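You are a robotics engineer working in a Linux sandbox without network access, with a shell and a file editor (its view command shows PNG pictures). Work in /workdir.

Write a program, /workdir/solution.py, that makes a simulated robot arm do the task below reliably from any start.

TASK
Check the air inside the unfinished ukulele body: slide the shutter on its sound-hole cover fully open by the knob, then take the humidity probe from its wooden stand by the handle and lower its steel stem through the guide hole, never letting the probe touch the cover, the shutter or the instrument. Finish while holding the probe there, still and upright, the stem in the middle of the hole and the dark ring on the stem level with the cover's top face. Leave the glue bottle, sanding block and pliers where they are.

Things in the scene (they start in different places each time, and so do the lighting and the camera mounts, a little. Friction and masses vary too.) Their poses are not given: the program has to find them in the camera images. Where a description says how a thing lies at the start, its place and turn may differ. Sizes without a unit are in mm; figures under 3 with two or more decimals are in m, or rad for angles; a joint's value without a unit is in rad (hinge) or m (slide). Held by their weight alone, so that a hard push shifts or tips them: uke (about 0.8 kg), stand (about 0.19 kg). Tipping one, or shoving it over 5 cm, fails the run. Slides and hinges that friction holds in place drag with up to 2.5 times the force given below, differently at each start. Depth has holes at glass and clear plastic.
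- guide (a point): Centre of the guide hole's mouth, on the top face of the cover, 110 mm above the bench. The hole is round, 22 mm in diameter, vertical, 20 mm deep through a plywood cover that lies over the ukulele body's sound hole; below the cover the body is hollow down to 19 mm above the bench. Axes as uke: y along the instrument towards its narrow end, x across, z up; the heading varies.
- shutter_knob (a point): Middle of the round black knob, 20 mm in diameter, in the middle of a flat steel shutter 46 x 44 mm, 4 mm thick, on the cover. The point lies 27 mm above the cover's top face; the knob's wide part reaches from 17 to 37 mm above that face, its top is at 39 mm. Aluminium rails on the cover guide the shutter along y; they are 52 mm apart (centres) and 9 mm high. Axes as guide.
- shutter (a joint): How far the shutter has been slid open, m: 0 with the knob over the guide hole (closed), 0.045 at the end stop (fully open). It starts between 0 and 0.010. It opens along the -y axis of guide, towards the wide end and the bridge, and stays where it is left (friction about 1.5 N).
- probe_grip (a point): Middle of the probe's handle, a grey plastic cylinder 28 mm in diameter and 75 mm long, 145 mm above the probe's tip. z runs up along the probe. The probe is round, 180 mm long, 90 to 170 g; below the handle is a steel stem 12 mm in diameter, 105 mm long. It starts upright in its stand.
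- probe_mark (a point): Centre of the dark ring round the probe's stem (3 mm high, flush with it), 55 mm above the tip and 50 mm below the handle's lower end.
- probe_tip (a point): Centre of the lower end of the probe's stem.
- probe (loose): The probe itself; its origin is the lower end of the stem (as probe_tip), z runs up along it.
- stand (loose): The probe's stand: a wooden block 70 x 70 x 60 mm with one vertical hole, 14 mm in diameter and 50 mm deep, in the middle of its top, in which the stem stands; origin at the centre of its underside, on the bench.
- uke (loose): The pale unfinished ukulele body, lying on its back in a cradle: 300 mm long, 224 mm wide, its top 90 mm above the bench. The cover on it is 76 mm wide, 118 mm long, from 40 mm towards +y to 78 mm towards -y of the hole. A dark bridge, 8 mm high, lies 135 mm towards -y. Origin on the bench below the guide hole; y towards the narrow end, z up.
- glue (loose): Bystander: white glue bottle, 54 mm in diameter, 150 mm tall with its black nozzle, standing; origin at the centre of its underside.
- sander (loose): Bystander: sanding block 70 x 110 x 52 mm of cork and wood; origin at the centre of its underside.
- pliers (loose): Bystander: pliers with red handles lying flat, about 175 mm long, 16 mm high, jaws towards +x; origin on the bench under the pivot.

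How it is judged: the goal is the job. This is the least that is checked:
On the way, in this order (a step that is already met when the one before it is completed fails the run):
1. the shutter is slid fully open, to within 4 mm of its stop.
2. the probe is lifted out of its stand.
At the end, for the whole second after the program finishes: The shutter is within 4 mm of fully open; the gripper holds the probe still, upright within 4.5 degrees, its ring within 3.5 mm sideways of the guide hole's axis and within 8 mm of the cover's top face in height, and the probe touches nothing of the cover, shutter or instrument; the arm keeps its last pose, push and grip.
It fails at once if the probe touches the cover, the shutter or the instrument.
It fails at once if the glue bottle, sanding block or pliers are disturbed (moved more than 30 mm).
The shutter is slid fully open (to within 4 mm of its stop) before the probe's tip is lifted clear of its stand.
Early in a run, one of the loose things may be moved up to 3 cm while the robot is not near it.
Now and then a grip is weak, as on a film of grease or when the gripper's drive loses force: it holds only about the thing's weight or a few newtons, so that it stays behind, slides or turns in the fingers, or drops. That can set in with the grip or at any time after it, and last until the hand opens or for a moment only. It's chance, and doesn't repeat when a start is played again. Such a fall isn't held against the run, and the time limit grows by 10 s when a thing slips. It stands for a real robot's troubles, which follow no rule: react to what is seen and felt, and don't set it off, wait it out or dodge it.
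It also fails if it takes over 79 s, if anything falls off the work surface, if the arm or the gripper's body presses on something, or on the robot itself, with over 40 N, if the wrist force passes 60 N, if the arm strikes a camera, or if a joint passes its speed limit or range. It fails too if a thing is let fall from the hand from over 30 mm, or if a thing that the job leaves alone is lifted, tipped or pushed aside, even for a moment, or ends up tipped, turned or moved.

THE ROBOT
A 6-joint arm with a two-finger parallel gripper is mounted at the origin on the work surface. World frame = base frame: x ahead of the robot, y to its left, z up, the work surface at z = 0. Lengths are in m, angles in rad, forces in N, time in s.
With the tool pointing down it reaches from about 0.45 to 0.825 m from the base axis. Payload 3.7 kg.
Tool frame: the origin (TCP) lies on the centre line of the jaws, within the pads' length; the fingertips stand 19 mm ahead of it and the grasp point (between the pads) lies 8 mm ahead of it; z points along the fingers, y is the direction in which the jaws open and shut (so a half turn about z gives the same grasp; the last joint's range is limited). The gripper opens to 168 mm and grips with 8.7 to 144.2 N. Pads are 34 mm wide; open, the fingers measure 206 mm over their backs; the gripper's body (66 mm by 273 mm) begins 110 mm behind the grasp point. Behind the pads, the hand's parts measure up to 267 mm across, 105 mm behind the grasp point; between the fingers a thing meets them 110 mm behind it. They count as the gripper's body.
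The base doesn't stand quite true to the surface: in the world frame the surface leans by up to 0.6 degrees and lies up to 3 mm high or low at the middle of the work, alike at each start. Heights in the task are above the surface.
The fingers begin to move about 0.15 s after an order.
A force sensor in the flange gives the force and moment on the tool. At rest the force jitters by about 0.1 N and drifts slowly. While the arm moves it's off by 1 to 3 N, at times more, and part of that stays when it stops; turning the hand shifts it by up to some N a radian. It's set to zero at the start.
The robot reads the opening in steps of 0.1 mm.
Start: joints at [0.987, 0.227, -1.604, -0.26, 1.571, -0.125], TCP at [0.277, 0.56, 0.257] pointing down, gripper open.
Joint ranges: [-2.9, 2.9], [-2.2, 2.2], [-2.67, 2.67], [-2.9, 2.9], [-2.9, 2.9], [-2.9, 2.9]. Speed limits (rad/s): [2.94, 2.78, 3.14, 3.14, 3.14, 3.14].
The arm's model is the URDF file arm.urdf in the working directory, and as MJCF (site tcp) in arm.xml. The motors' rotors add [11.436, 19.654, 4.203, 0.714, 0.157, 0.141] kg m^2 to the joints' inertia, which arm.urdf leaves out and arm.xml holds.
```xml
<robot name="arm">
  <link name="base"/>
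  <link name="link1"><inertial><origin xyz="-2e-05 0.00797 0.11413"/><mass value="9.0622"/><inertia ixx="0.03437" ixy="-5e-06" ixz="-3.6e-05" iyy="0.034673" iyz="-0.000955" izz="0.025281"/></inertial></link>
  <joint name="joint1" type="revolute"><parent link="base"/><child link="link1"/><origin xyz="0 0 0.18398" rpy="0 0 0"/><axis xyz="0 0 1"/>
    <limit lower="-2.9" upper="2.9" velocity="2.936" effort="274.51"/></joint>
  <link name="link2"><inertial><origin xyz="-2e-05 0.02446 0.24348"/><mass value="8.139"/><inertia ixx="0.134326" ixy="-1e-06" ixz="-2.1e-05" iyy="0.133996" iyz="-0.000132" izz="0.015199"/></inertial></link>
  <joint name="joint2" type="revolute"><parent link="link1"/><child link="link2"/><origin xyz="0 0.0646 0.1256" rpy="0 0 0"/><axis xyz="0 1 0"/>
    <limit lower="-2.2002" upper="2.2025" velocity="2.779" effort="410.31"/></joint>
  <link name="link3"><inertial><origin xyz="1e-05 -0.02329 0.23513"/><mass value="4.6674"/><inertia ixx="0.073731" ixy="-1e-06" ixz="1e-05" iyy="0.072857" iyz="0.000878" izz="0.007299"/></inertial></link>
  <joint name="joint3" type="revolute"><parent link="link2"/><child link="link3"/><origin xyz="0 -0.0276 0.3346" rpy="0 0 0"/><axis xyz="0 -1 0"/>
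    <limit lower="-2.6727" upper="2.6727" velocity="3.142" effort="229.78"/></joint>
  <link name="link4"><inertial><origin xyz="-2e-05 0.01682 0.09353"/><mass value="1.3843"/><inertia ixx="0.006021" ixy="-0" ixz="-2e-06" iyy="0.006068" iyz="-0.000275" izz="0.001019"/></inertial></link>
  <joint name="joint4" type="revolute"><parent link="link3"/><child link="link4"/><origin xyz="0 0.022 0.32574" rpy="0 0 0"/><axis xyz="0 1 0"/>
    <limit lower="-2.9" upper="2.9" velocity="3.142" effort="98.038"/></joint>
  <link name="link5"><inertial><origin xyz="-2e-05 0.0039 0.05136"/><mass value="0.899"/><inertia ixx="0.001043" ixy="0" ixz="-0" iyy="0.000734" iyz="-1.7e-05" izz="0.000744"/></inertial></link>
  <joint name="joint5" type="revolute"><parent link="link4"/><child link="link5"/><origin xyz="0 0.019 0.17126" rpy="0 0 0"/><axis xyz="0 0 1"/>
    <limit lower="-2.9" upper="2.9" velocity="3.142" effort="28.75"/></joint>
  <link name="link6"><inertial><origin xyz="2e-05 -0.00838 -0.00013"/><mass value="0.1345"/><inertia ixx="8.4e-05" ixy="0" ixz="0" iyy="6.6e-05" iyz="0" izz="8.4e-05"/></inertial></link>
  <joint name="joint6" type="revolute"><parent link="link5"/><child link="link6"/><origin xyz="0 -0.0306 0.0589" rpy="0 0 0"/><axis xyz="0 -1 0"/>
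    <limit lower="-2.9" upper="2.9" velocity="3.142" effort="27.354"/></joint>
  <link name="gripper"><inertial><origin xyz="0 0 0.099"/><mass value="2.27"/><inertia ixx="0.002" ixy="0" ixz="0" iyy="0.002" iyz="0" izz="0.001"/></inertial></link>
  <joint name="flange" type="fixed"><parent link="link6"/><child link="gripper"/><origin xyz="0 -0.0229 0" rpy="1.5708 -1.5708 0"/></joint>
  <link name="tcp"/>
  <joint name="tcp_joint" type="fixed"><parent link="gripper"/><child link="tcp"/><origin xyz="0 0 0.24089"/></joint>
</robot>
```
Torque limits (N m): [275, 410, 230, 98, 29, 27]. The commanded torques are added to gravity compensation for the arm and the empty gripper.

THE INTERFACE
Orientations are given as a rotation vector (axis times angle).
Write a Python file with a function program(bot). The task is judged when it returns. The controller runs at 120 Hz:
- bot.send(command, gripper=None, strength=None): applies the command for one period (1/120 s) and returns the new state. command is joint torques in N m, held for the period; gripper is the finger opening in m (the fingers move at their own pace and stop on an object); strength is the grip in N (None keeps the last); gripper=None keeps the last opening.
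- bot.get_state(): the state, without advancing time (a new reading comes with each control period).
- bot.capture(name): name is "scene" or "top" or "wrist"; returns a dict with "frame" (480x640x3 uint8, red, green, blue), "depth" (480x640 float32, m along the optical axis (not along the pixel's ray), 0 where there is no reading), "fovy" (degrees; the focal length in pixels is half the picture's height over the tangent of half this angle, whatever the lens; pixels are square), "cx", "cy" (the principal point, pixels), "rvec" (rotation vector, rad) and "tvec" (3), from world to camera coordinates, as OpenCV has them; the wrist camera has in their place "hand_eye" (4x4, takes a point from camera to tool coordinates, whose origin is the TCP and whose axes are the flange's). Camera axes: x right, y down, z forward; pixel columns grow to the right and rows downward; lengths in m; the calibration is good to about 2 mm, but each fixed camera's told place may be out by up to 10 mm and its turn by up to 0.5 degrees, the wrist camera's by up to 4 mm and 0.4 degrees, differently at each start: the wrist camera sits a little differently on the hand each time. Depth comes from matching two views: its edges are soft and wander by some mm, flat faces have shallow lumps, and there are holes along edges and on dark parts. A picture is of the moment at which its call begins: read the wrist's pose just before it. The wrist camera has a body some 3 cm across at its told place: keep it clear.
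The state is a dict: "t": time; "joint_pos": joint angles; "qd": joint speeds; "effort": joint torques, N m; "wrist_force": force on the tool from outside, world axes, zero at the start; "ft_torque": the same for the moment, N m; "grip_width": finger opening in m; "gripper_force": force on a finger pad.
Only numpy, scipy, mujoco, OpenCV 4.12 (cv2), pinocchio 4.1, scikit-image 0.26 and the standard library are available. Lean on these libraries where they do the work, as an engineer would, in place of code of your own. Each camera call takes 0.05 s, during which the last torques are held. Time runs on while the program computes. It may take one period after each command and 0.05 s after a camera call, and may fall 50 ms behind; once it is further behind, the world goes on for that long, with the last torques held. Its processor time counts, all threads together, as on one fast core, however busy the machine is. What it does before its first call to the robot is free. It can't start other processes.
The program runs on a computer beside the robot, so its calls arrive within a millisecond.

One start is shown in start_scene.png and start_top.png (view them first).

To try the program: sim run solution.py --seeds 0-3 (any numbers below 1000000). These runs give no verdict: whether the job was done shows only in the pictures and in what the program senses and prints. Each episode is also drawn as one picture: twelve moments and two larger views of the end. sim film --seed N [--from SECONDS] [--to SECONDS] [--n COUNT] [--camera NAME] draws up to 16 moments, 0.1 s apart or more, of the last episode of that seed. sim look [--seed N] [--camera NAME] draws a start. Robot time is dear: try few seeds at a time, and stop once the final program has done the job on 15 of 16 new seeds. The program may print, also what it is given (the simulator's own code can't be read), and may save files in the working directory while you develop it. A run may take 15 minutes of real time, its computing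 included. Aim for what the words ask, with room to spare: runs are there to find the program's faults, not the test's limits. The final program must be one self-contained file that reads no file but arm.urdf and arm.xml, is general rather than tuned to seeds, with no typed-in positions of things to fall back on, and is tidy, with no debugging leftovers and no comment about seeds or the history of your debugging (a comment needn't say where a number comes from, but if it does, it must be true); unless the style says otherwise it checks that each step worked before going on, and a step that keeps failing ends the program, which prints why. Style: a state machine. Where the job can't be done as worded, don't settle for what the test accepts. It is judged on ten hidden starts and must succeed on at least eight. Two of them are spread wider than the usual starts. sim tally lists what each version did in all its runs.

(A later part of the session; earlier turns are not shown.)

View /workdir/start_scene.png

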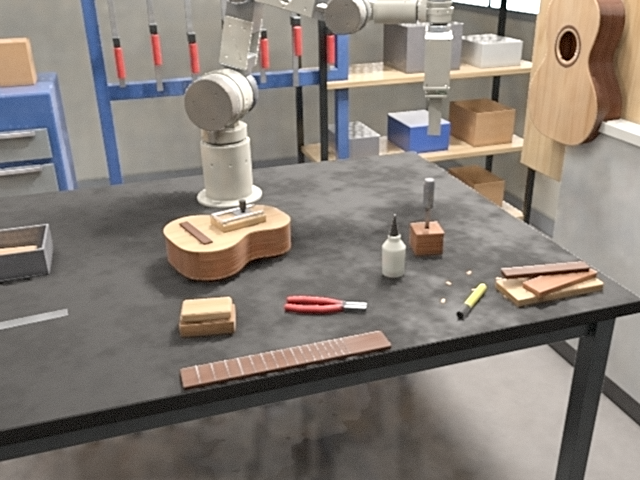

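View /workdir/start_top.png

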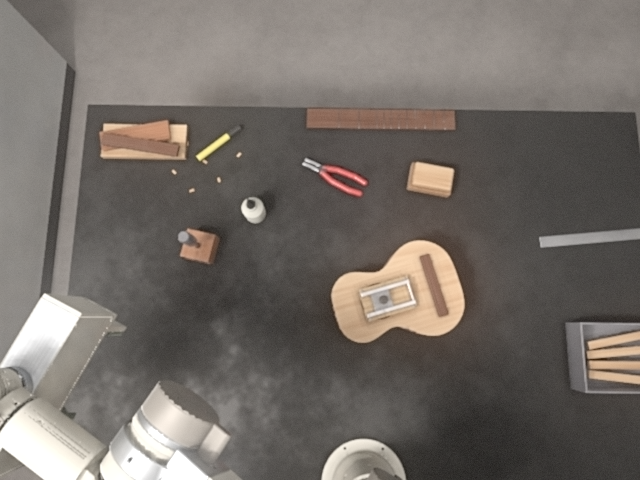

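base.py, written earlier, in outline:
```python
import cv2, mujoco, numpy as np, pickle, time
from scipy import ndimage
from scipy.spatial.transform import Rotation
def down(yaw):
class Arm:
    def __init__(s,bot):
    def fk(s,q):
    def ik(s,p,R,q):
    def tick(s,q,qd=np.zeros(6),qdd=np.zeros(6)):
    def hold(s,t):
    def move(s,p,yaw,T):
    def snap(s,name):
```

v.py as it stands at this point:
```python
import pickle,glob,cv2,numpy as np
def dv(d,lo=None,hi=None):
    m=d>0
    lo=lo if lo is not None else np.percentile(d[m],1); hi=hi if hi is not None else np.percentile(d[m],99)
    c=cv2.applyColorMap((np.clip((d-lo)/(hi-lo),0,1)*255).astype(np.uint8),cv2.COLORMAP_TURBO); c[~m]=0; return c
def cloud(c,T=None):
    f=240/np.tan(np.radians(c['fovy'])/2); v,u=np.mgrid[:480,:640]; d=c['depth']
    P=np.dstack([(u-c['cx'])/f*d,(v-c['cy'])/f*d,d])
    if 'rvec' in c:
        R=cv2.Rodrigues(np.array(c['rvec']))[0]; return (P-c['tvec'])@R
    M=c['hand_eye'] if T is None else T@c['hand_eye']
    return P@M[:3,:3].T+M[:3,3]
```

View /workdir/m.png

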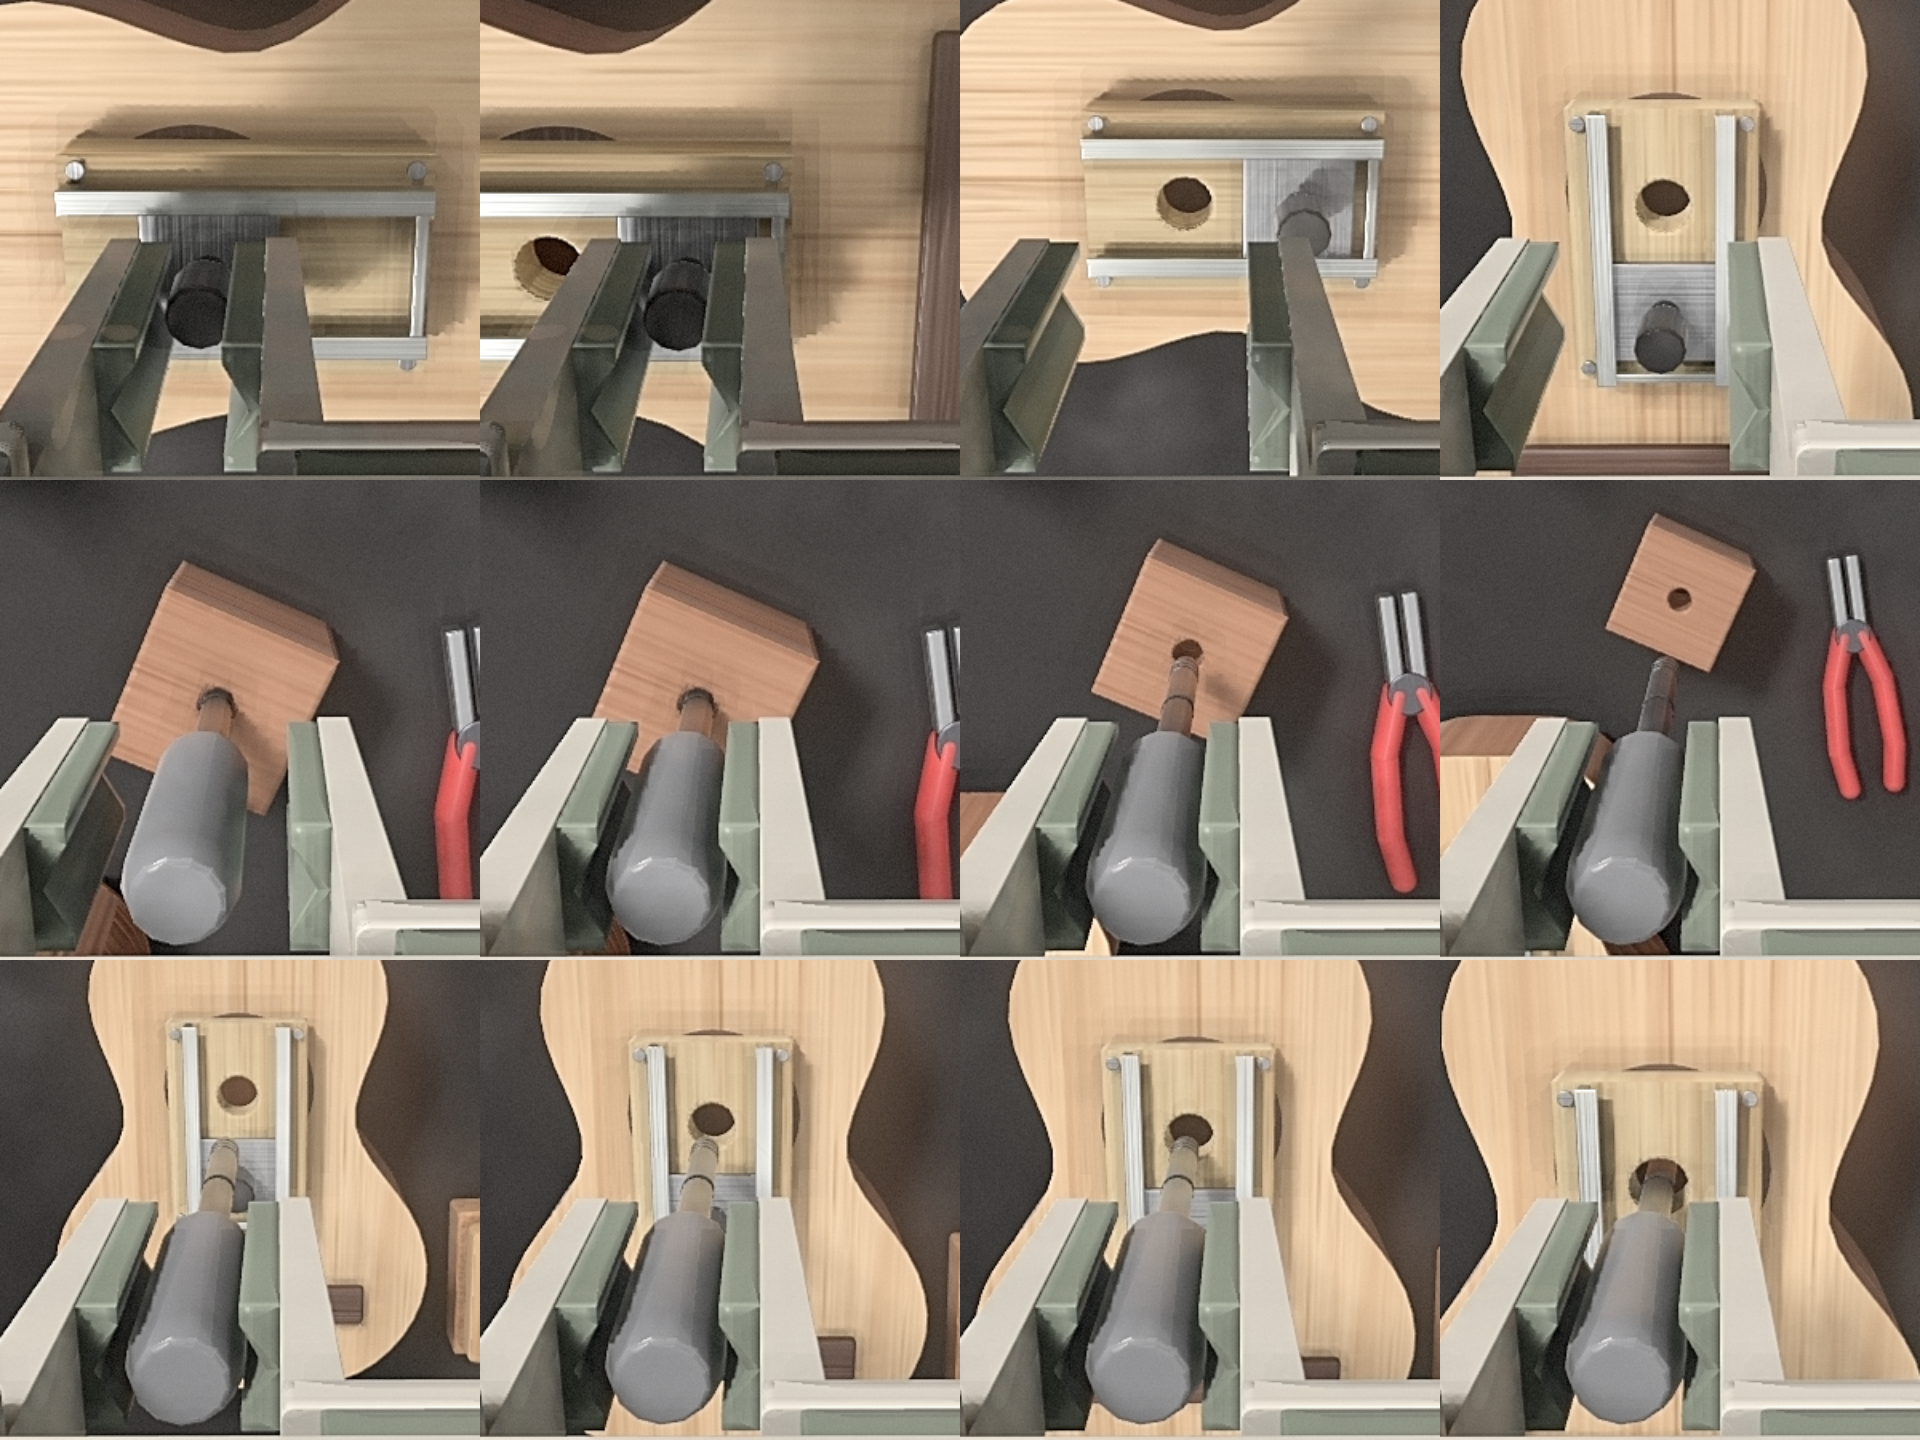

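```bash
cd /workdir; cat > t4.py <<'E'
from base import *
from v import dv
from scipy.optimize import least_squares
np.set_printoptions(precision=2,suppress=True,linewidth=200)
o=pickle.load(open('d/g2.pkl','rb'))
def tc(c):
    d=dict(c);d['T']=np.eye(4);return cloud(d)
def cyl(r,s,R,lo,hi):
    a=r-R;b=np.maximum(lo-s,s-hi);return np.minimum(np.maximum(a,b),0)+np.hypot(np.maximum(a,0),np.maximum(b,0))
def sd(P,w,stem=True):
    u=np.array([w[3],w[4],-1.]);u/=np.linalg.norm(u);d=P-w[:3];s=d@u;r=np.linalg.norm(d-s[:,None]*u,axis=1)
    return np.minimum(cyl(r,s,.014,-.035,.035),cyl(r,s,.006,-.145,0)),s,r,u
def proj(c,p):
    f=240/np.tan(np.radians(c['fovy'])/2);M=c['hand_eye'];C=(p-M[:3,3])@M[:3,:3];return C[...,:2]/C[...,2:]*f+[c['cx'],c['cy']]
ims=[]
for n in 'p1 p2 p3 p4 i0 i1 i2 i3'.split():
    c=o[n];P=tc(c)[c['depth']>0];P=P[(abs(P[:,0])<.03)&(abs(P[:,1])<.015)&(P[:,2]>-.08)&(P[:,2]<(.13 if n in('p3','p4','i0','i1') else .06))]
    for mode in(0,1):
        w=np.array([0,0,-.012,0,0.])
        for it in range(2):
            e,s,r,u=sd(P,w);Q=P[(abs(e)<.008)&(abs(P[:,1]-w[1])<np.where(s>-.035,.010,.004))&((s>-.035)|(mode==1))]
            R=least_squares(lambda w:sd(Q,w)[0],w,loss='soft_l1',f_scale=.0005,x_scale=[1,1,1,20,20]);w=R.x
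        e,s,r,u=sd(Q,w)
        print(n,mode,w[:3]*1e3,np.degrees(w[3:]),'tip',(w[:3]-.145*u)*1e3,len(Q),(s<-.04).sum(),np.median(abs(e))*1e3)
    if n=='i0':
        for a in np.arange(-.15,.04,.01):
            m=(s>a)&(s<a+.01)
            if m.any():print(round(a,3),m.sum(),np.median(r[m])*1e3,np.median(e[m])*1e3)
    im=cv2.resize(c['frame'][220:430,230:350,::-1],None,fx=4,fy=4,interpolation=cv2.INTER_CUBIC)
    for ss,rr in((.035,.014),(-.04,.014),(-.09,.006),(-.145,.006)):
        for a in np.linspace(0,6.28,20):
            p=proj(c,w[:3]+ss*u+rr*np.array([np.cos(a),np.sin(a),0]));cv2.circle(im,tuple(((p-[230,220])*4+1.5).astype(int)),1,(0,0,255),-1)
    if n in('p3','i0'):ims+=[im,cv2.resize(dv(c['depth'],.17,.4)[220:430,230:350],None,fx=4,fy=4)]
cv2.imwrite('m.png',np.hstack(ims))
E
python t4.py
```

View /workdir/m.png

```text
p1 0 [ -3.86  -2.93 -12.88] [-0.34  0.26] tip [ -3.    -3.6  132.11] 6258 0 0.35436315693355286
p1 1 [ -3.87  -2.93 -12.88] [-0.22  0.27] tip [ -3.33  -3.61 132.12] 6440 170 0.3513061250952909
p2 0 [ -3.9   -2.08 -12.93] [-0.29  0.81] tip [ -3.18  -4.12 132.05] 6261 0 0.35851740156736706
p2 1 [ -3.92  -2.07 -12.93] [-0.13  0.85] tip [ -3.59  -4.23 132.05] 6454 189 0.3569186249154279
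p3 0 [ -3.9   -1.93 -12.9 ] [-0.21  0.44] tip [ -3.37  -3.03 132.09] 6271 0 0.35672211257153397
p3 1 [ -3.92  -1.91 -12.9 ] [0.3  0.84] tip [ -4.68  -4.03 132.08] 6929 645 0.3502929327320846
p4 0 [ -3.85  -2.08 -12.92] [-0.46  0.9 ] tip [ -2.67  -4.35 132.05] 6236 0 0.3660116483234551
p4 1 [ -3.92  -2.04 -12.93] [0.31 0.82] tip [ -4.71  -4.1  132.06] 6896 646 0.35663808982519096
i0 0 [ -3.84  -1.99 -12.9 ] [-0.25  0.59] tip [ -3.2   -3.47 132.09] 6234 0 0.361350358311612
i0 1 [ -3.88  -1.95 -12.9 ] [0.3  0.82] tip [ -4.63  -4.02 132.09] 6877 628 0.351896893989255
-0.15 4 5.169472787065269 -0.8305272129347321
-0.14 55 5.4351435962147026 -0.5648564037852976
-0.13 57 5.507679312840417 -0.49232068715958277
-0.12 62 5.601388330030639 -0.3986116699693605
-0.11 73 5.6938803611898 -0.3061196388102006
-0.1 65 5.869043693212766 -0.1309563067872343
-0.09 78 5.988937405228128 -0.011062594771871995
-0.08 79 6.174765190511587 0.17476519051158687
-0.07 102 6.237069657436248 0.23706965743624728
-0.06 41 6.538400654406033 0.5384006544060325
-0.05 12 10.312466082235899 4.312466082235899
-0.04 87 13.82564505761394 -0.04392819517076013
-0.03 324 14.05086450669276 0.05086450669276009
-0.02 379 14.175799656281944 0.1757996562819445
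-0.01 460 14.152410831998122 0.15241083199812183
0.0 515 14.163113314623432 0.16311331462343265
0.01 592 14.146724002836349 0.14672400283634746
0.02 858 13.946561996368175 -0.05343800363182428
0.03 3034 8.403952401107611 -0.1256517079718661
i1 0 [ -3.85  -1.99 -12.93] [-0.49  0.52] tip [ -2.6   -3.3  132.06] 6241 0 0.3600850441626974
i1 1 [ -3.92  -1.98 -12.93] [0.24 0.76] tip [ -4.53  -3.9  132.05] 6888 639 0.3535329419314852
i2 0 [ -3.89  -2.07 -12.96] [-0.21  0.6 ] tip [ -3.35  -3.58 132.03] 6271 0 0.3570346374746035
i2 1 [ -3.92  -2.07 -12.96] [-0.03  0.66] tip [ -3.84  -3.74 132.03] 6454 182 0.3545878927860464
i3 0 [ -3.88  -1.87 -12.93] [-0.29  0.79] tip [ -3.14  -3.87 132.05] 6266 0 0.35104128334862306
i3 1 [ -3.91  -1.86 -12.93] [-0.11  0.78] tip [ -3.62  -3.84 132.05] 6457 182 0.35107964947071746
```

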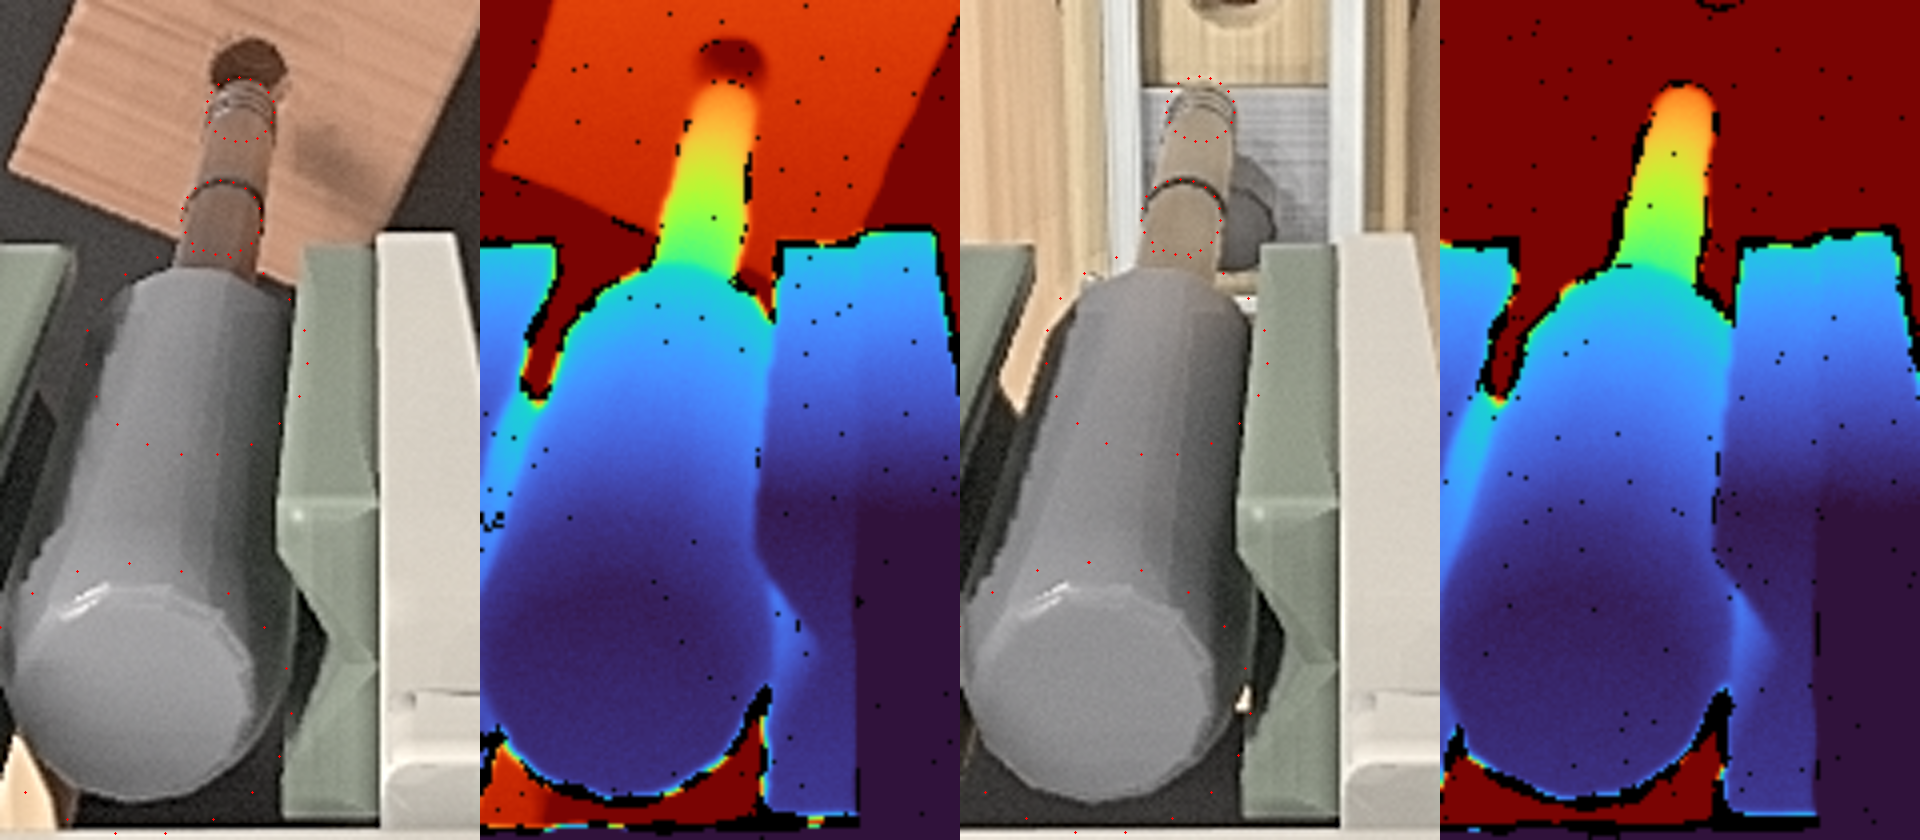

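```bash
cd /workdir; cat > p_head.py <<'E'
"""Open the shutter on the ukulele's cover, then hold the humidity probe in the guide hole.

Arm    torque control and straight-line moves.
View   one picture as a point cloud; the find_* and fit_* functions measure things in it.
Job    the state machine: each state does one step, checks it and names the next state.
Lengths are in m, angles in rad, forces in N.
"""
from collections import Counter, namedtuple

import cv2
import mujoco
import numpy as np
from scipy import ndimage
from scipy.interpolate import CubicSpline
from scipy.optimize import least_squares
from scipy.spatial.transform import Rotation

DT = 1 / 120
UP = np.array([0.0, 0.0, 1.0])

COVER_TOP = 0.110       # above the bench
COVER_THICKNESS = 0.020
HOLE_RADIUS = 0.011
KNOB_TOP = 0.039        # above the cover
STROKE = 0.045
STAND_TOP = 0.060
STAND_FLOOR = 0.010     # height of the probe's tip when it is in its stand
PROBE_LENGTH = 0.180    # this and the next three are measured from the tip
PROBE_GRIP = 0.145
STEM_LENGTH = 0.105
PROBE_MARK = 0.055
HANDLE_RADIUS = 0.014
STEM_RADIUS = 0.006
FINGERTIP = 0.019       # ahead of the TCP
FULLY_OPEN = 0.168


class Failure(Exception):
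    """The job cannot go on; the message says why."""


def unit(v):
    return v / np.linalg.norm(v)


def wrap(angle):
    return (angle + np.pi) % (2 * np.pi) - np.pi


def bearing(v):
    return np.arctan2(v[1], v[0])


def level(angle):
    """The horizontal unit vector with this bearing."""
    return np.array([np.cos(angle), np.sin(angle), 0.0])


def pose(position, rotation):
    matrix = np.eye(4)
    matrix[:3, :3], matrix[:3, 3] = rotation, position
    return matrix


def transform(matrix, points):
    return points @ matrix[:3, :3].T + matrix[:3, 3]


def pointing_down(yaw):
    """Tool rotation with the fingers down and the camera's side of the hand towards yaw."""
    return np.column_stack([level(yaw), level(yaw - np.pi / 2), -UP])


E
cat > p_arm.py <<'E'
# ---------------------------------------------------------------------------- motion

class Arm:
    """Computed-torque control with friction feed-forward and integral action."""

    BANDWIDTH = np.array([22.0, 22.0, 22.0, 28.0, 34.0, 32.0])
    DRY_FRICTION = np.array([3.0, 5.0, 3.4, 1.1, 0.3, 0.27])
    VISCOUS_FRICTION = np.array([2.0, 3.0, 2.0, 0.6, 0.15, 0.14])
    MAX_JOINT_SPEED = np.array([1.6, 1.4, 1.6, 1.8, 1.8, 2.3])
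    LIMIT_MARGIN = 0.06
    COLLISION_FORCE = 25.0

    def __init__(self, bot):
        self.model = mujoco.MjModel.from_xml_path("arm.xml")
        self.model.opt.gravity[:] = 0       # the robot compensates gravity itself
        self.data = mujoco.MjData(self.model)
        self.bot = bot
        self.state = bot.get_state()
        self.q = self.state["joint_pos"].copy()     # commanded joint angles
        self.integral = np.zeros(6)
        self.opening = None
        self.strength = None
        self.force = self.state["wrist_force"].copy()   # low-pass filtered

    @property
    def time(self):
        return self.state["t"]

    @property
    def target(self):
        return self.fk(self.q)

    def fk(self, q):
        self.data.qpos[:] = q
        mujoco.mj_kinematics(self.model, self.data)
        return pose(self.data.site_xpos[0], self.data.site_xmat[0].reshape(3, 3))

    def ik(self, goal, q):
        """Joint angles near q that put the tool at goal, or None."""
        q, jacobian = q.copy(), np.zeros((6, 6))
        for _ in range(25):
            now = self.fk(q)
            turn = Rotation.from_matrix(goal[:3, :3] @ now[:3, :3].T).as_rotvec()
            error = np.r_[goal[:3, 3] - now[:3, 3], turn]
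            if np.abs(error).max() < 2e-6:
                inside = np.abs(q) < self.model.jnt_range[:, 1] - self.LIMIT_MARGIN
                return q if inside.all() else None
            mujoco.mj_comPos(self.model, self.data)
            mujoco.mj_jacSite(self.model, self.data, jacobian[:3], jacobian[3:], 0)
            step = np.linalg.lstsq(jacobian, error, rcond=None)[0]
            q += step * min(1.0, 0.5 / np.abs(step).max())
        return None

    def tick(self, q, qd=np.zeros(6), qdd=np.zeros(6)):
        """Track the given joint motion for one control period."""
        self.q = q
        self.data.qpos[:], self.data.qvel[:] = self.state["joint_pos"], qd
        mujoco.mj_forward(self.model, self.data)
        spring = self.BANDWIDTH ** 2 * (q - self.state["joint_pos"])
        damper = 1.6 * self.BANDWIDTH * (qd - self.state["qd"])
        self.integral += 4.0 * DT * spring
        torque = np.zeros(6)
        mujoco.mj_mulM(self.model, self.data, torque, qdd + spring + damper + self.integral)
        torque += self.data.qfrc_bias + self.VISCOUS_FRICTION * qd
        torque += self.DRY_FRICTION * np.tanh(qd / 0.01)
        self.state = self.bot.send(torque, self.opening, self.strength)
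        self.force += 0.25 * (self.state["wrist_force"] - self.force)

    def hold(self, seconds):
        for _ in range(round(seconds / DT)):
            self.tick(self.q)

    def creep(self, velocity):
        """Move the tool at this velocity for one period, without turning it."""
        goal = self.target
        goal[:3, 3] += velocity * DT
        q = self.ik(goal, self.q)
        if q is None:
            raise Failure("the arm is at the edge of its reach")
        self.tick(q, (q - self.q) / DT)

    def plan(self, goal, q):
        """Joint angles along the line from q to goal, or None. The line is straight in
        cylindrical coordinates, so long moves go round the base."""
        start = self.fk(q)
        ends = np.array([[np.hypot(*p[:2]), bearing(p), p[2]] for p in (start[:3, 3], goal[:3, 3])])
        swing = ends[1, 1] - ends[0, 1]
        unswung = Rotation.from_rotvec(-swing * UP).as_matrix() @ goal[:3, :3]
        short = Rotation.from_matrix(unswung @ start[:3, :3].T).as_rotvec()
        turns = [short]
        if np.linalg.norm(short) > 0.5:
            turns.append(short - 2 * np.pi * unit(short))
        for turn in turns:
            path = [q]
            for u in np.linspace(0, 1, 13)[1:]:
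                radius, angle, z = ends[0] + u * (ends[1] - ends[0])
                rotation = Rotation.from_rotvec(u * swing * UP) * Rotation.from_rotvec(u * turn)
                point = pose(radius * level(angle) + z * UP, rotation.as_matrix() @ start[:3, :3])
                path.append(self.ik(point, path[-1]))
                if path[-1] is None:
                    break
            else:
                return np.array(path)
        return None

    def move(self, goal, speed=0.6, accel=1.5, watch=None):
        """Minimum-jerk move to goal. watch is called every period; when it returns
        True the arm brakes along its path and move returns False."""
        path = self.plan(goal, self.q)
        if path is None:
            raise Failure(f"the arm cannot reach {goal[:3, 3].round(3)}")
        spline = CubicSpline(np.linspace(0, 1, len(path)), path)
        length = np.linalg.norm(goal[:3, 3] - self.target[:3, 3])
        rates = np.abs(np.diff(path, axis=0)).max(axis=0) * (len(path) - 1)
        duration = max(1.875 * length / speed, np.sqrt(5.8 * length / accel), 0.25,
                       1.875 * (rates / self.MAX_JOINT_SPEED).max(), np.sqrt(rates.max()))
        phase, pace, braking, last = 0.0, 1.0, False, self.time
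        usual_force = self.force.copy()
        while phase < 1 and pace > 0:
            u = phase ** 3 * (10 - 15 * phase + 6 * phase ** 2)
            du = 30 * phase ** 2 * (1 - phase) ** 2 / duration
            ddu = 60 * phase * (1 - phase) * (1 - 2 * phase) / duration ** 2
            ddu = ddu * pace ** 2 - du * braking / 0.25
            du *= pace
            self.tick(spline(u), spline(u, 1) * du, spline(u, 2) * du ** 2 + spline(u, 1) * ddu)
            usual_force += 0.01 * (self.force - usual_force)
            if np.linalg.norm(self.force - usual_force) > self.COLLISION_FORCE:
                raise Failure("the hand ran into something")
            braking = braking or bool(watch and watch())
            elapsed, last = self.time - last, self.time
            phase += pace * elapsed / duration
            pace -= braking * elapsed / 0.25
        if phase >= 1:
            self.tick(path[-1])
        return not braking

    def shift(self, offset, **options):
        goal = self.target
        goal[:3, 3] += offset
        return self.move(goal, **options)

    def rise_to(self, z, **options):
        gap = z - self.target[2, 3]
        return gap < 0.001 or self.shift(gap * UP, **options)

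    def set_fingers(self, opening, strength):
        """Order the fingers, wait until they stand still and return the opening."""
        self.opening, self.strength = opening, strength
        self.hold(0.25)
        for _ in range(25):
            before = self.state["grip_width"]
            self.hold(0.08)
            if abs(self.state["grip_width"] - before) < 0.0003:
                break
        return self.state["grip_width"]

    def capture(self, name):
        """A picture and the tool's pose at its moment."""
        self.state = self.bot.get_state()
        tool = self.fk(self.state["joint_pos"])
        picture = self.bot.capture(name)
        self.state = self.bot.get_state()
        return picture, tool


E
cat > p_vis.py <<'E'
# ------------------------------------------------------------------------ perception

Cover = namedtuple("Cover", "hole heading opening")     # heading: bearing of the uke's y axis
Probe = namedtuple("Probe", "tip axis")                 # axis: from the tip to the handle


class View:
    """A picture as points in the world, or in the tool frame if tool is the identity."""

    def __init__(self, picture, tool, mount_error, step=2):
        if "hand_eye" in picture:
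            self.camera = tool @ pose(-mount_error, np.eye(3)) @ picture["hand_eye"]
        else:
            rotation = cv2.Rodrigues(np.asarray(picture["rvec"], float))[0]
            self.camera = np.linalg.inv(pose(picture["tvec"], rotation))
        self.frame = picture["frame"]
        self.focal = len(self.frame) / 2 / np.tan(np.radians(picture["fovy"]) / 2)
        self.centre = np.array([picture["cx"], picture["cy"]])
        depth = picture["depth"][::step, ::step]
        rows, columns = np.indices(depth.shape) * step
        rays = np.dstack([(columns - self.centre[0]) / self.focal,
                          (rows - self.centre[1]) / self.focal, np.ones(depth.shape)])
        self.points = transform(self.camera, rays * depth[..., None])
        self.valid = depth > 0
        self.step = step
        self.bench = self.height = None

    def fit_bench(self):
        """Fit the bench's plane and give each point its height above it."""
        sample = self.points[::4, ::4][self.valid[::4, ::4]]
        sample = sample[(np.abs(sample[:, 2]) < 0.035) & (np.hypot(*sample[:, :2].T) < 1.1)]
        if len(sample) < 100:
            raise Failure("the bench is not in the picture")
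        design = np.c_[sample[:, :2], np.ones(len(sample))]
        self.bench = np.array([0, 0, np.median(sample[:, 2])])
        for band in (0.015, 0.008, 0.004):
            near = np.abs(sample[:, 2] - design @ self.bench) < band
            self.bench = np.linalg.lstsq(design[near], sample[near, 2], rcond=None)[0]
        self.height = np.where(self.valid, self.points[..., 2] - self.bench_z(self.points), -1)
        return self

    def bench_z(self, points):
        return points[..., :2] @ self.bench[:2] + self.bench[2]

    def above_bench(self, xy, height):
        return np.r_[xy[:2], self.bench_z(xy) + height]

    def between(self, low, high):
        return (self.height > low) & (self.height < high)

    def near(self, point, radius):
        return np.hypot(self.points[..., 0] - point[0], self.points[..., 1] - point[1]) < radius

    def project(self, points):
        local = transform(np.linalg.inv(self.camera), points)
        return local[..., :2] / local[..., 2:] * self.focal + self.centre


def blobs(mask, least):
    """The connected parts of a mask that have at least this many pixels, largest first."""
    labels, _ = ndimage.label(mask, np.ones((3, 3)))
    sizes = np.bincount(labels.ravel())[1:]
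    return (labels == 1 + i for i in np.argsort(-sizes) if sizes[i] >= least)


def footprint(points, cell=0.006):
    """The area of bench that these points cover."""
    return len(np.unique(np.floor(points[:, :2] / cell) @ [1, 1000])) * cell ** 2


def long_axis(points):
    return np.linalg.eigh(np.cov(points.T))[1][:, -1]


def box_distance(a, b, c=-np.inf):
    """Signed distance to a box or cylinder, from the distances beyond its pairs of faces."""
    outside = np.sqrt(np.maximum(a, 0) ** 2 + np.maximum(b, 0) ** 2 + np.maximum(c, 0) ** 2)
    return outside + np.minimum(np.maximum(np.maximum(a, b), c), 0)


def find_cover(view, heading=None):
    """The cover's rough pose from heights alone, or None. A known heading tells its ends
    apart; failing that, the instrument's bulk does, which lies towards the wide end."""
    for body in blobs(view.between(0.075, 0.16), 200):
        plate = next(blobs(body & view.between(0.104, 0.16), 50), None)
        if plate is None or not 0.007 < footprint(view.points[plate]) < 0.015:
            continue
        knob = next(blobs(plate & view.between(0.133, 0.16), 5), None)
        if knob is None:
            continue
        outline = view.points[plate][:, :2]
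        middle, along = outline.mean(axis=0), long_axis(outline)
        narrow_end = (middle - view.points[body][:, :2].mean(axis=0) if heading is None
                      else level(heading)[:2])
        along *= np.sign(along @ narrow_end)
        hole = middle + 0.019 * along
        opening = (hole - view.points[knob][:, :2].mean(axis=0)) @ along
        return Cover(view.above_bench(hole, COVER_TOP), bearing(along), opening)
    return None


def fit_cover(view, rough):
    """Fit a solid model of cover, rails, shutter and knob to the depth; None if it fits badly."""
    chosen = view.between(0.094, 0.153) & view.near(rough.hole - 0.019 * level(rough.heading), 0.08)
    points = np.c_[view.points[chosen][:, :2], view.height[chosen] - COVER_TOP]
    points = points[::1 + len(points) // 5000]
    if len(points) < 500:
        return None

    def distance(w):
        offset, z = points[:, :2] - w[:2], points[:, 2]
        x, y = np.abs(offset @ level(w[2] - np.pi / 2)[:2]), offset @ level(w[2])[:2]
        plate = box_distance(x - 0.038, np.abs(y + 0.019) - 0.059, z)
        plate = np.maximum(plate, HOLE_RADIUS - np.hypot(x, y))
        rails = box_distance(np.abs(x - 0.0245) - 0.004, np.abs(y + 0.019) - 0.058, z - 0.009)
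        shutter = box_distance(x - 0.023, np.abs(y + w[3]) - 0.022, z - 0.0045)
        knob = box_distance(np.hypot(x, y + w[3]) - 0.008, z - KNOB_TOP + 0.002) - 0.002
        return np.minimum(np.minimum(plate, rails), np.minimum(shutter, knob))

    w = np.r_[rough.hole[:2], rough.heading, rough.opening]
    for loss in ("soft_l1", "cauchy"):
        fit = least_squares(distance, w, loss=loss, f_scale=0.001, x_scale=[1, 1, 20, 1],
                            max_nfev=8, ftol=1e-4)
        w = fit.x
    if np.mean(np.abs(fit.fun) < 0.002) < 0.8:
        return None
    return Cover(view.above_bench(w[:2], COVER_TOP), w[2], w[3])


def find_hole(view, cover):
    """The centre of the guide hole's mouth from the colour picture, or None. The dark inside
    shows where the bore's two rims overlap: a patch centred on its axis, half-way down."""
    pitch, half = 0.00025, 64
    grid = (np.indices((2 * half + 1, 2 * half + 1)).transpose(1, 2, 0) - half) * pitch
    plane = np.dstack([grid, np.zeros(grid.shape[:2])]) + cover.hole - COVER_THICKNESS / 2 * UP
    green = cv2.remap(view.frame[..., 1].astype(np.float32),
                      view.project(plane).astype(np.float32), None, cv2.INTER_LINEAR)
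    inside = np.median(green[np.hypot(*grid.T) < 0.003])
    wood = np.percentile(green, 70)
    patch = next(blobs(green < inside + 0.35 * (wood - inside), 100), None)
    if patch is None or inside > 0.7 * wood:
        return None
    sight = cover.hole - view.camera[:3, 3]
    half_shift = COVER_THICKNESS / 2 * np.hypot(*sight[:2]) / abs(sight[2])
    angle = np.arccos(min(half_shift / HOLE_RADIUS, 1))
    expected = HOLE_RADIUS ** 2 * (2 * angle - np.sin(2 * angle))
    offset = grid[patch].mean(axis=0)
    if abs(patch.sum() * pitch ** 2 - expected) > 0.25 * expected or np.hypot(*offset) > 0.003:
        return None
    return cover.hole + np.r_[offset, 0]


def find_standing_probe(view):
    """The probe's rough pose in its stand, or None: a small top at the handle's height
    with the stand's top face round it."""
    for top in blobs(view.between(0.172, 0.205), 8):
        points = view.points[top]
        middle = np.median(points, axis=0)
        stand = view.between(STAND_TOP - 0.008, STAND_TOP + 0.008) & view.near(middle, 0.05)
        if footprint(points) < 0.002 and footprint(view.points[stand]) > 0.002:
            return Probe(view.above_bench(middle, STAND_FLOOR), UP)
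    return None


def probe_distance(points, probe):
    """Signed distance of points from the probe's surface, and their place along it."""
    offset = points - probe.tip
    along = offset @ probe.axis
    radius = np.sqrt(np.maximum((offset ** 2).sum(axis=-1) - along ** 2, 0))
    stem = box_distance(radius - STEM_RADIUS, np.abs(along - PROBE_GRIP / 2) - PROBE_GRIP / 2)
    rounding = 0.004
    handle = box_distance(radius - HANDLE_RADIUS + rounding,
                          np.maximum(STEM_LENGTH - along, along - PROBE_LENGTH) + rounding)
    return np.minimum(stem, handle - rounding), along


def fit_probe(points, probe, gates=(0.012, 0.004)):
    """Fit a solid model of the probe to points near a rough pose; None if it fits badly."""
    for gate in gates:
        distance, along = probe_distance(points, probe)
        handle = points[(distance < gate) & (along > STEM_LENGTH)]
        stem = points[(distance < gate) & (along <= STEM_LENGTH)]
        if len(handle) < 100:
            return None
        chosen = np.vstack([handle[::1 + len(handle) // 700], stem[::1 + len(stem) // 400]])
        grip, axis = probe.tip + PROBE_GRIP * probe.axis, probe.axis
        across = np.linalg.svd(axis[None])[2][1:]

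        def moved(w):
            new_axis = unit(axis + w[3:] @ across)
            return Probe(grip + w[:3] - PROBE_GRIP * new_axis, new_axis)

        fit = least_squares(lambda w: probe_distance(chosen, moved(w))[0], np.zeros(5),
                            loss="soft_l1", f_scale=0.0007, x_scale=[1, 1, 1, 20, 20],
                            max_nfev=8, ftol=1e-3)
        probe = moved(fit.x)
    return probe if np.mean(np.abs(fit.fun) < 0.0015) > 0.75 else None


E
cat p_head.py p_arm.py p_vis.py > lib.py
cat > t5.py <<'E'
from lib import *
import pickle,time
np.set_printoptions(precision=2,suppress=True,linewidth=200)
Z=np.zeros(3)
for f,ns in(('g1','k0 k1 k2 k3'),('g2','k0 k1 h0 h1 i0 i1')):
    o=pickle.load(open(f'd/{f}.pkl','rb'))
    for n in('scene','top'):
        t=time.time();v=View(o[n],None,Z,1).fit_bench();c=find_cover(v);print(n,c,find_standing_probe(v),time.time()-t)
    for n in ns.split():
        t=time.time();v=View(o[n],o[n]['T'],Z).fit_bench();r=find_cover(v,c.heading)
        if r is None: print(n,'none');r=k
        k=fit_cover(v,r);h=find_hole(v,k) if k else None
        print(n,r.hole*1e3,k and (k.hole*1e3,round(k.heading,4),round(k.opening*1e3,2)),h is not None and (h-k.hole)*1e3,round(time.time()-t,3))
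n='p0';v=View(o[n],o[n]['T'],Z).fit_bench();r=find_standing_probe(v);t=time.time();p=fit_probe(v.points[v.height>.066],r);print(r.tip*1e3,p.tip*1e3,np.degrees(p.axis),time.time()-t)
for n in 'p2 p3 p4 i0 i1'.split():
    t=time.time();v=View(o[n],np.eye(4),Z,1);P=v.points[v.valid];P=P[(abs(P[:,1]+.002)<.011)&(P[:,2]<(.13 if n!='p2' else .07))];p=fit_probe(P,Probe(np.array([0,0,.132]),-UP));print(n,p.tip*1e3,np.degrees(p.axis),time.time()-t)
E
OMP_NUM_THREADS=1 python t5.py
```

```text
scene Cover(hole=array([ 0.54, -0.16,  0.13]), heading=np.float64(1.173516395514985), opening=np.float64(0.007146292687708855)) Probe(tip=array([0.6 , 0.22, 0.03]), axis=array([0., 0., 1.])) 0.3579130172729492
top Cover(hole=array([ 0.53, -0.16,  0.11]), heading=np.float64(1.1968476845556333), opening=np.float64(0.00545375142580708)) Probe(tip=array([0.59, 0.23, 0.01]), axis=array([0., 0., 1.])) 0.05666613578796387
k0 [ 533.16 -179.04  111.57] (array([ 531.09, -183.22,  111.61]), np.float64(1.2334), np.float64(4.18)) False 0.053
k1 [ 533.82 -178.3   111.62] (array([ 531.72, -183.39,  111.67]), np.float64(1.2352), np.float64(3.73)) False 0.039
k2 [ 528.77 -183.86  111.74] (array([ 531.37, -179.51,  111.72]), np.float64(1.2319), np.float64(3.13)) False 0.043
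k3 [ 535.01 -182.88  111.55] (array([ 529.24, -181.56,  111.56]), np.float64(1.2351), np.float64(4.08)) False 0.05
scene Cover(hole=array([ 0.55, -0.08,  0.1 ]), heading=np.float64(1.8013141628265505), opening=np.float64(0.003322235648856816)) Probe(tip=array([0.63, 0.13, 0.  ]), axis=array([0., 0., 1.])) 0.45531749725341797
top Cover(hole=array([ 0.52, -0.06,  0.11]), heading=np.float64(1.8342649871902106), opening=np.float64(0.008698718200537895)) Probe(tip=array([0.61, 0.15, 0.01]), axis=array([0., 0., 1.])) 0.16080856323242188
k0 [553.43 -81.25 109.71] (array([554.8 , -86.28, 109.75]), np.float64(1.8437), np.float64(7.79)) False 0.05
k1 [558.8  -86.9  109.74] (array([559.35, -82.21, 109.73]), np.float64(1.838), np.float64(6.99)) False 0.045
h0 [559.47 -81.3  109.73] (array([555.16, -83.33, 109.76]), np.float64(1.8428), np.float64(45.12)) [0.47 0.01 0.  ] 0.061
h1 [553.37 -80.19 109.7 ] (array([555.34, -87.48, 109.77]), np.float64(1.8355), np.float64(45.34)) [0.   0.45 0.  ] 0.081
i0 [552.41 -74.21 109.33] (array([554.85, -87.75, 109.46]), np.float64(1.8377), np.float64(44.65)) [-0.18 -0.23  0.  ] 0.05
i1 none
i1 [554.85 -87.75 109.46] (array([555.09, -87.56, 109.64]), np.float64(1.8327), np.float64(44.84)) [0.05 0.19 0.  ] 0.032
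[619.3  139.81   8.  ] [619.28 133.74   8.34] [ 0.13  0.23 57.3 ] 0.01524496078491211
p2 [ -4.17  -3.64 132.17] [  0.08   0.66 -57.29] 0.044905662536621094
p3 [ -5.03  -3.78 132.16] [  0.45   0.79 -57.29] 0.04309988021850586
p4 [ -5.18  -3.58 132.07] [  0.49   0.6  -57.29] 0.042112112045288086
i0 [ -5.01  -3.66 132.16] [  0.47   0.76 -57.29] 0.043280601501464844
i1 [ -4.98  -3.35 132.06] [  0.43   0.59 -57.29] 0.04079127311706543
```

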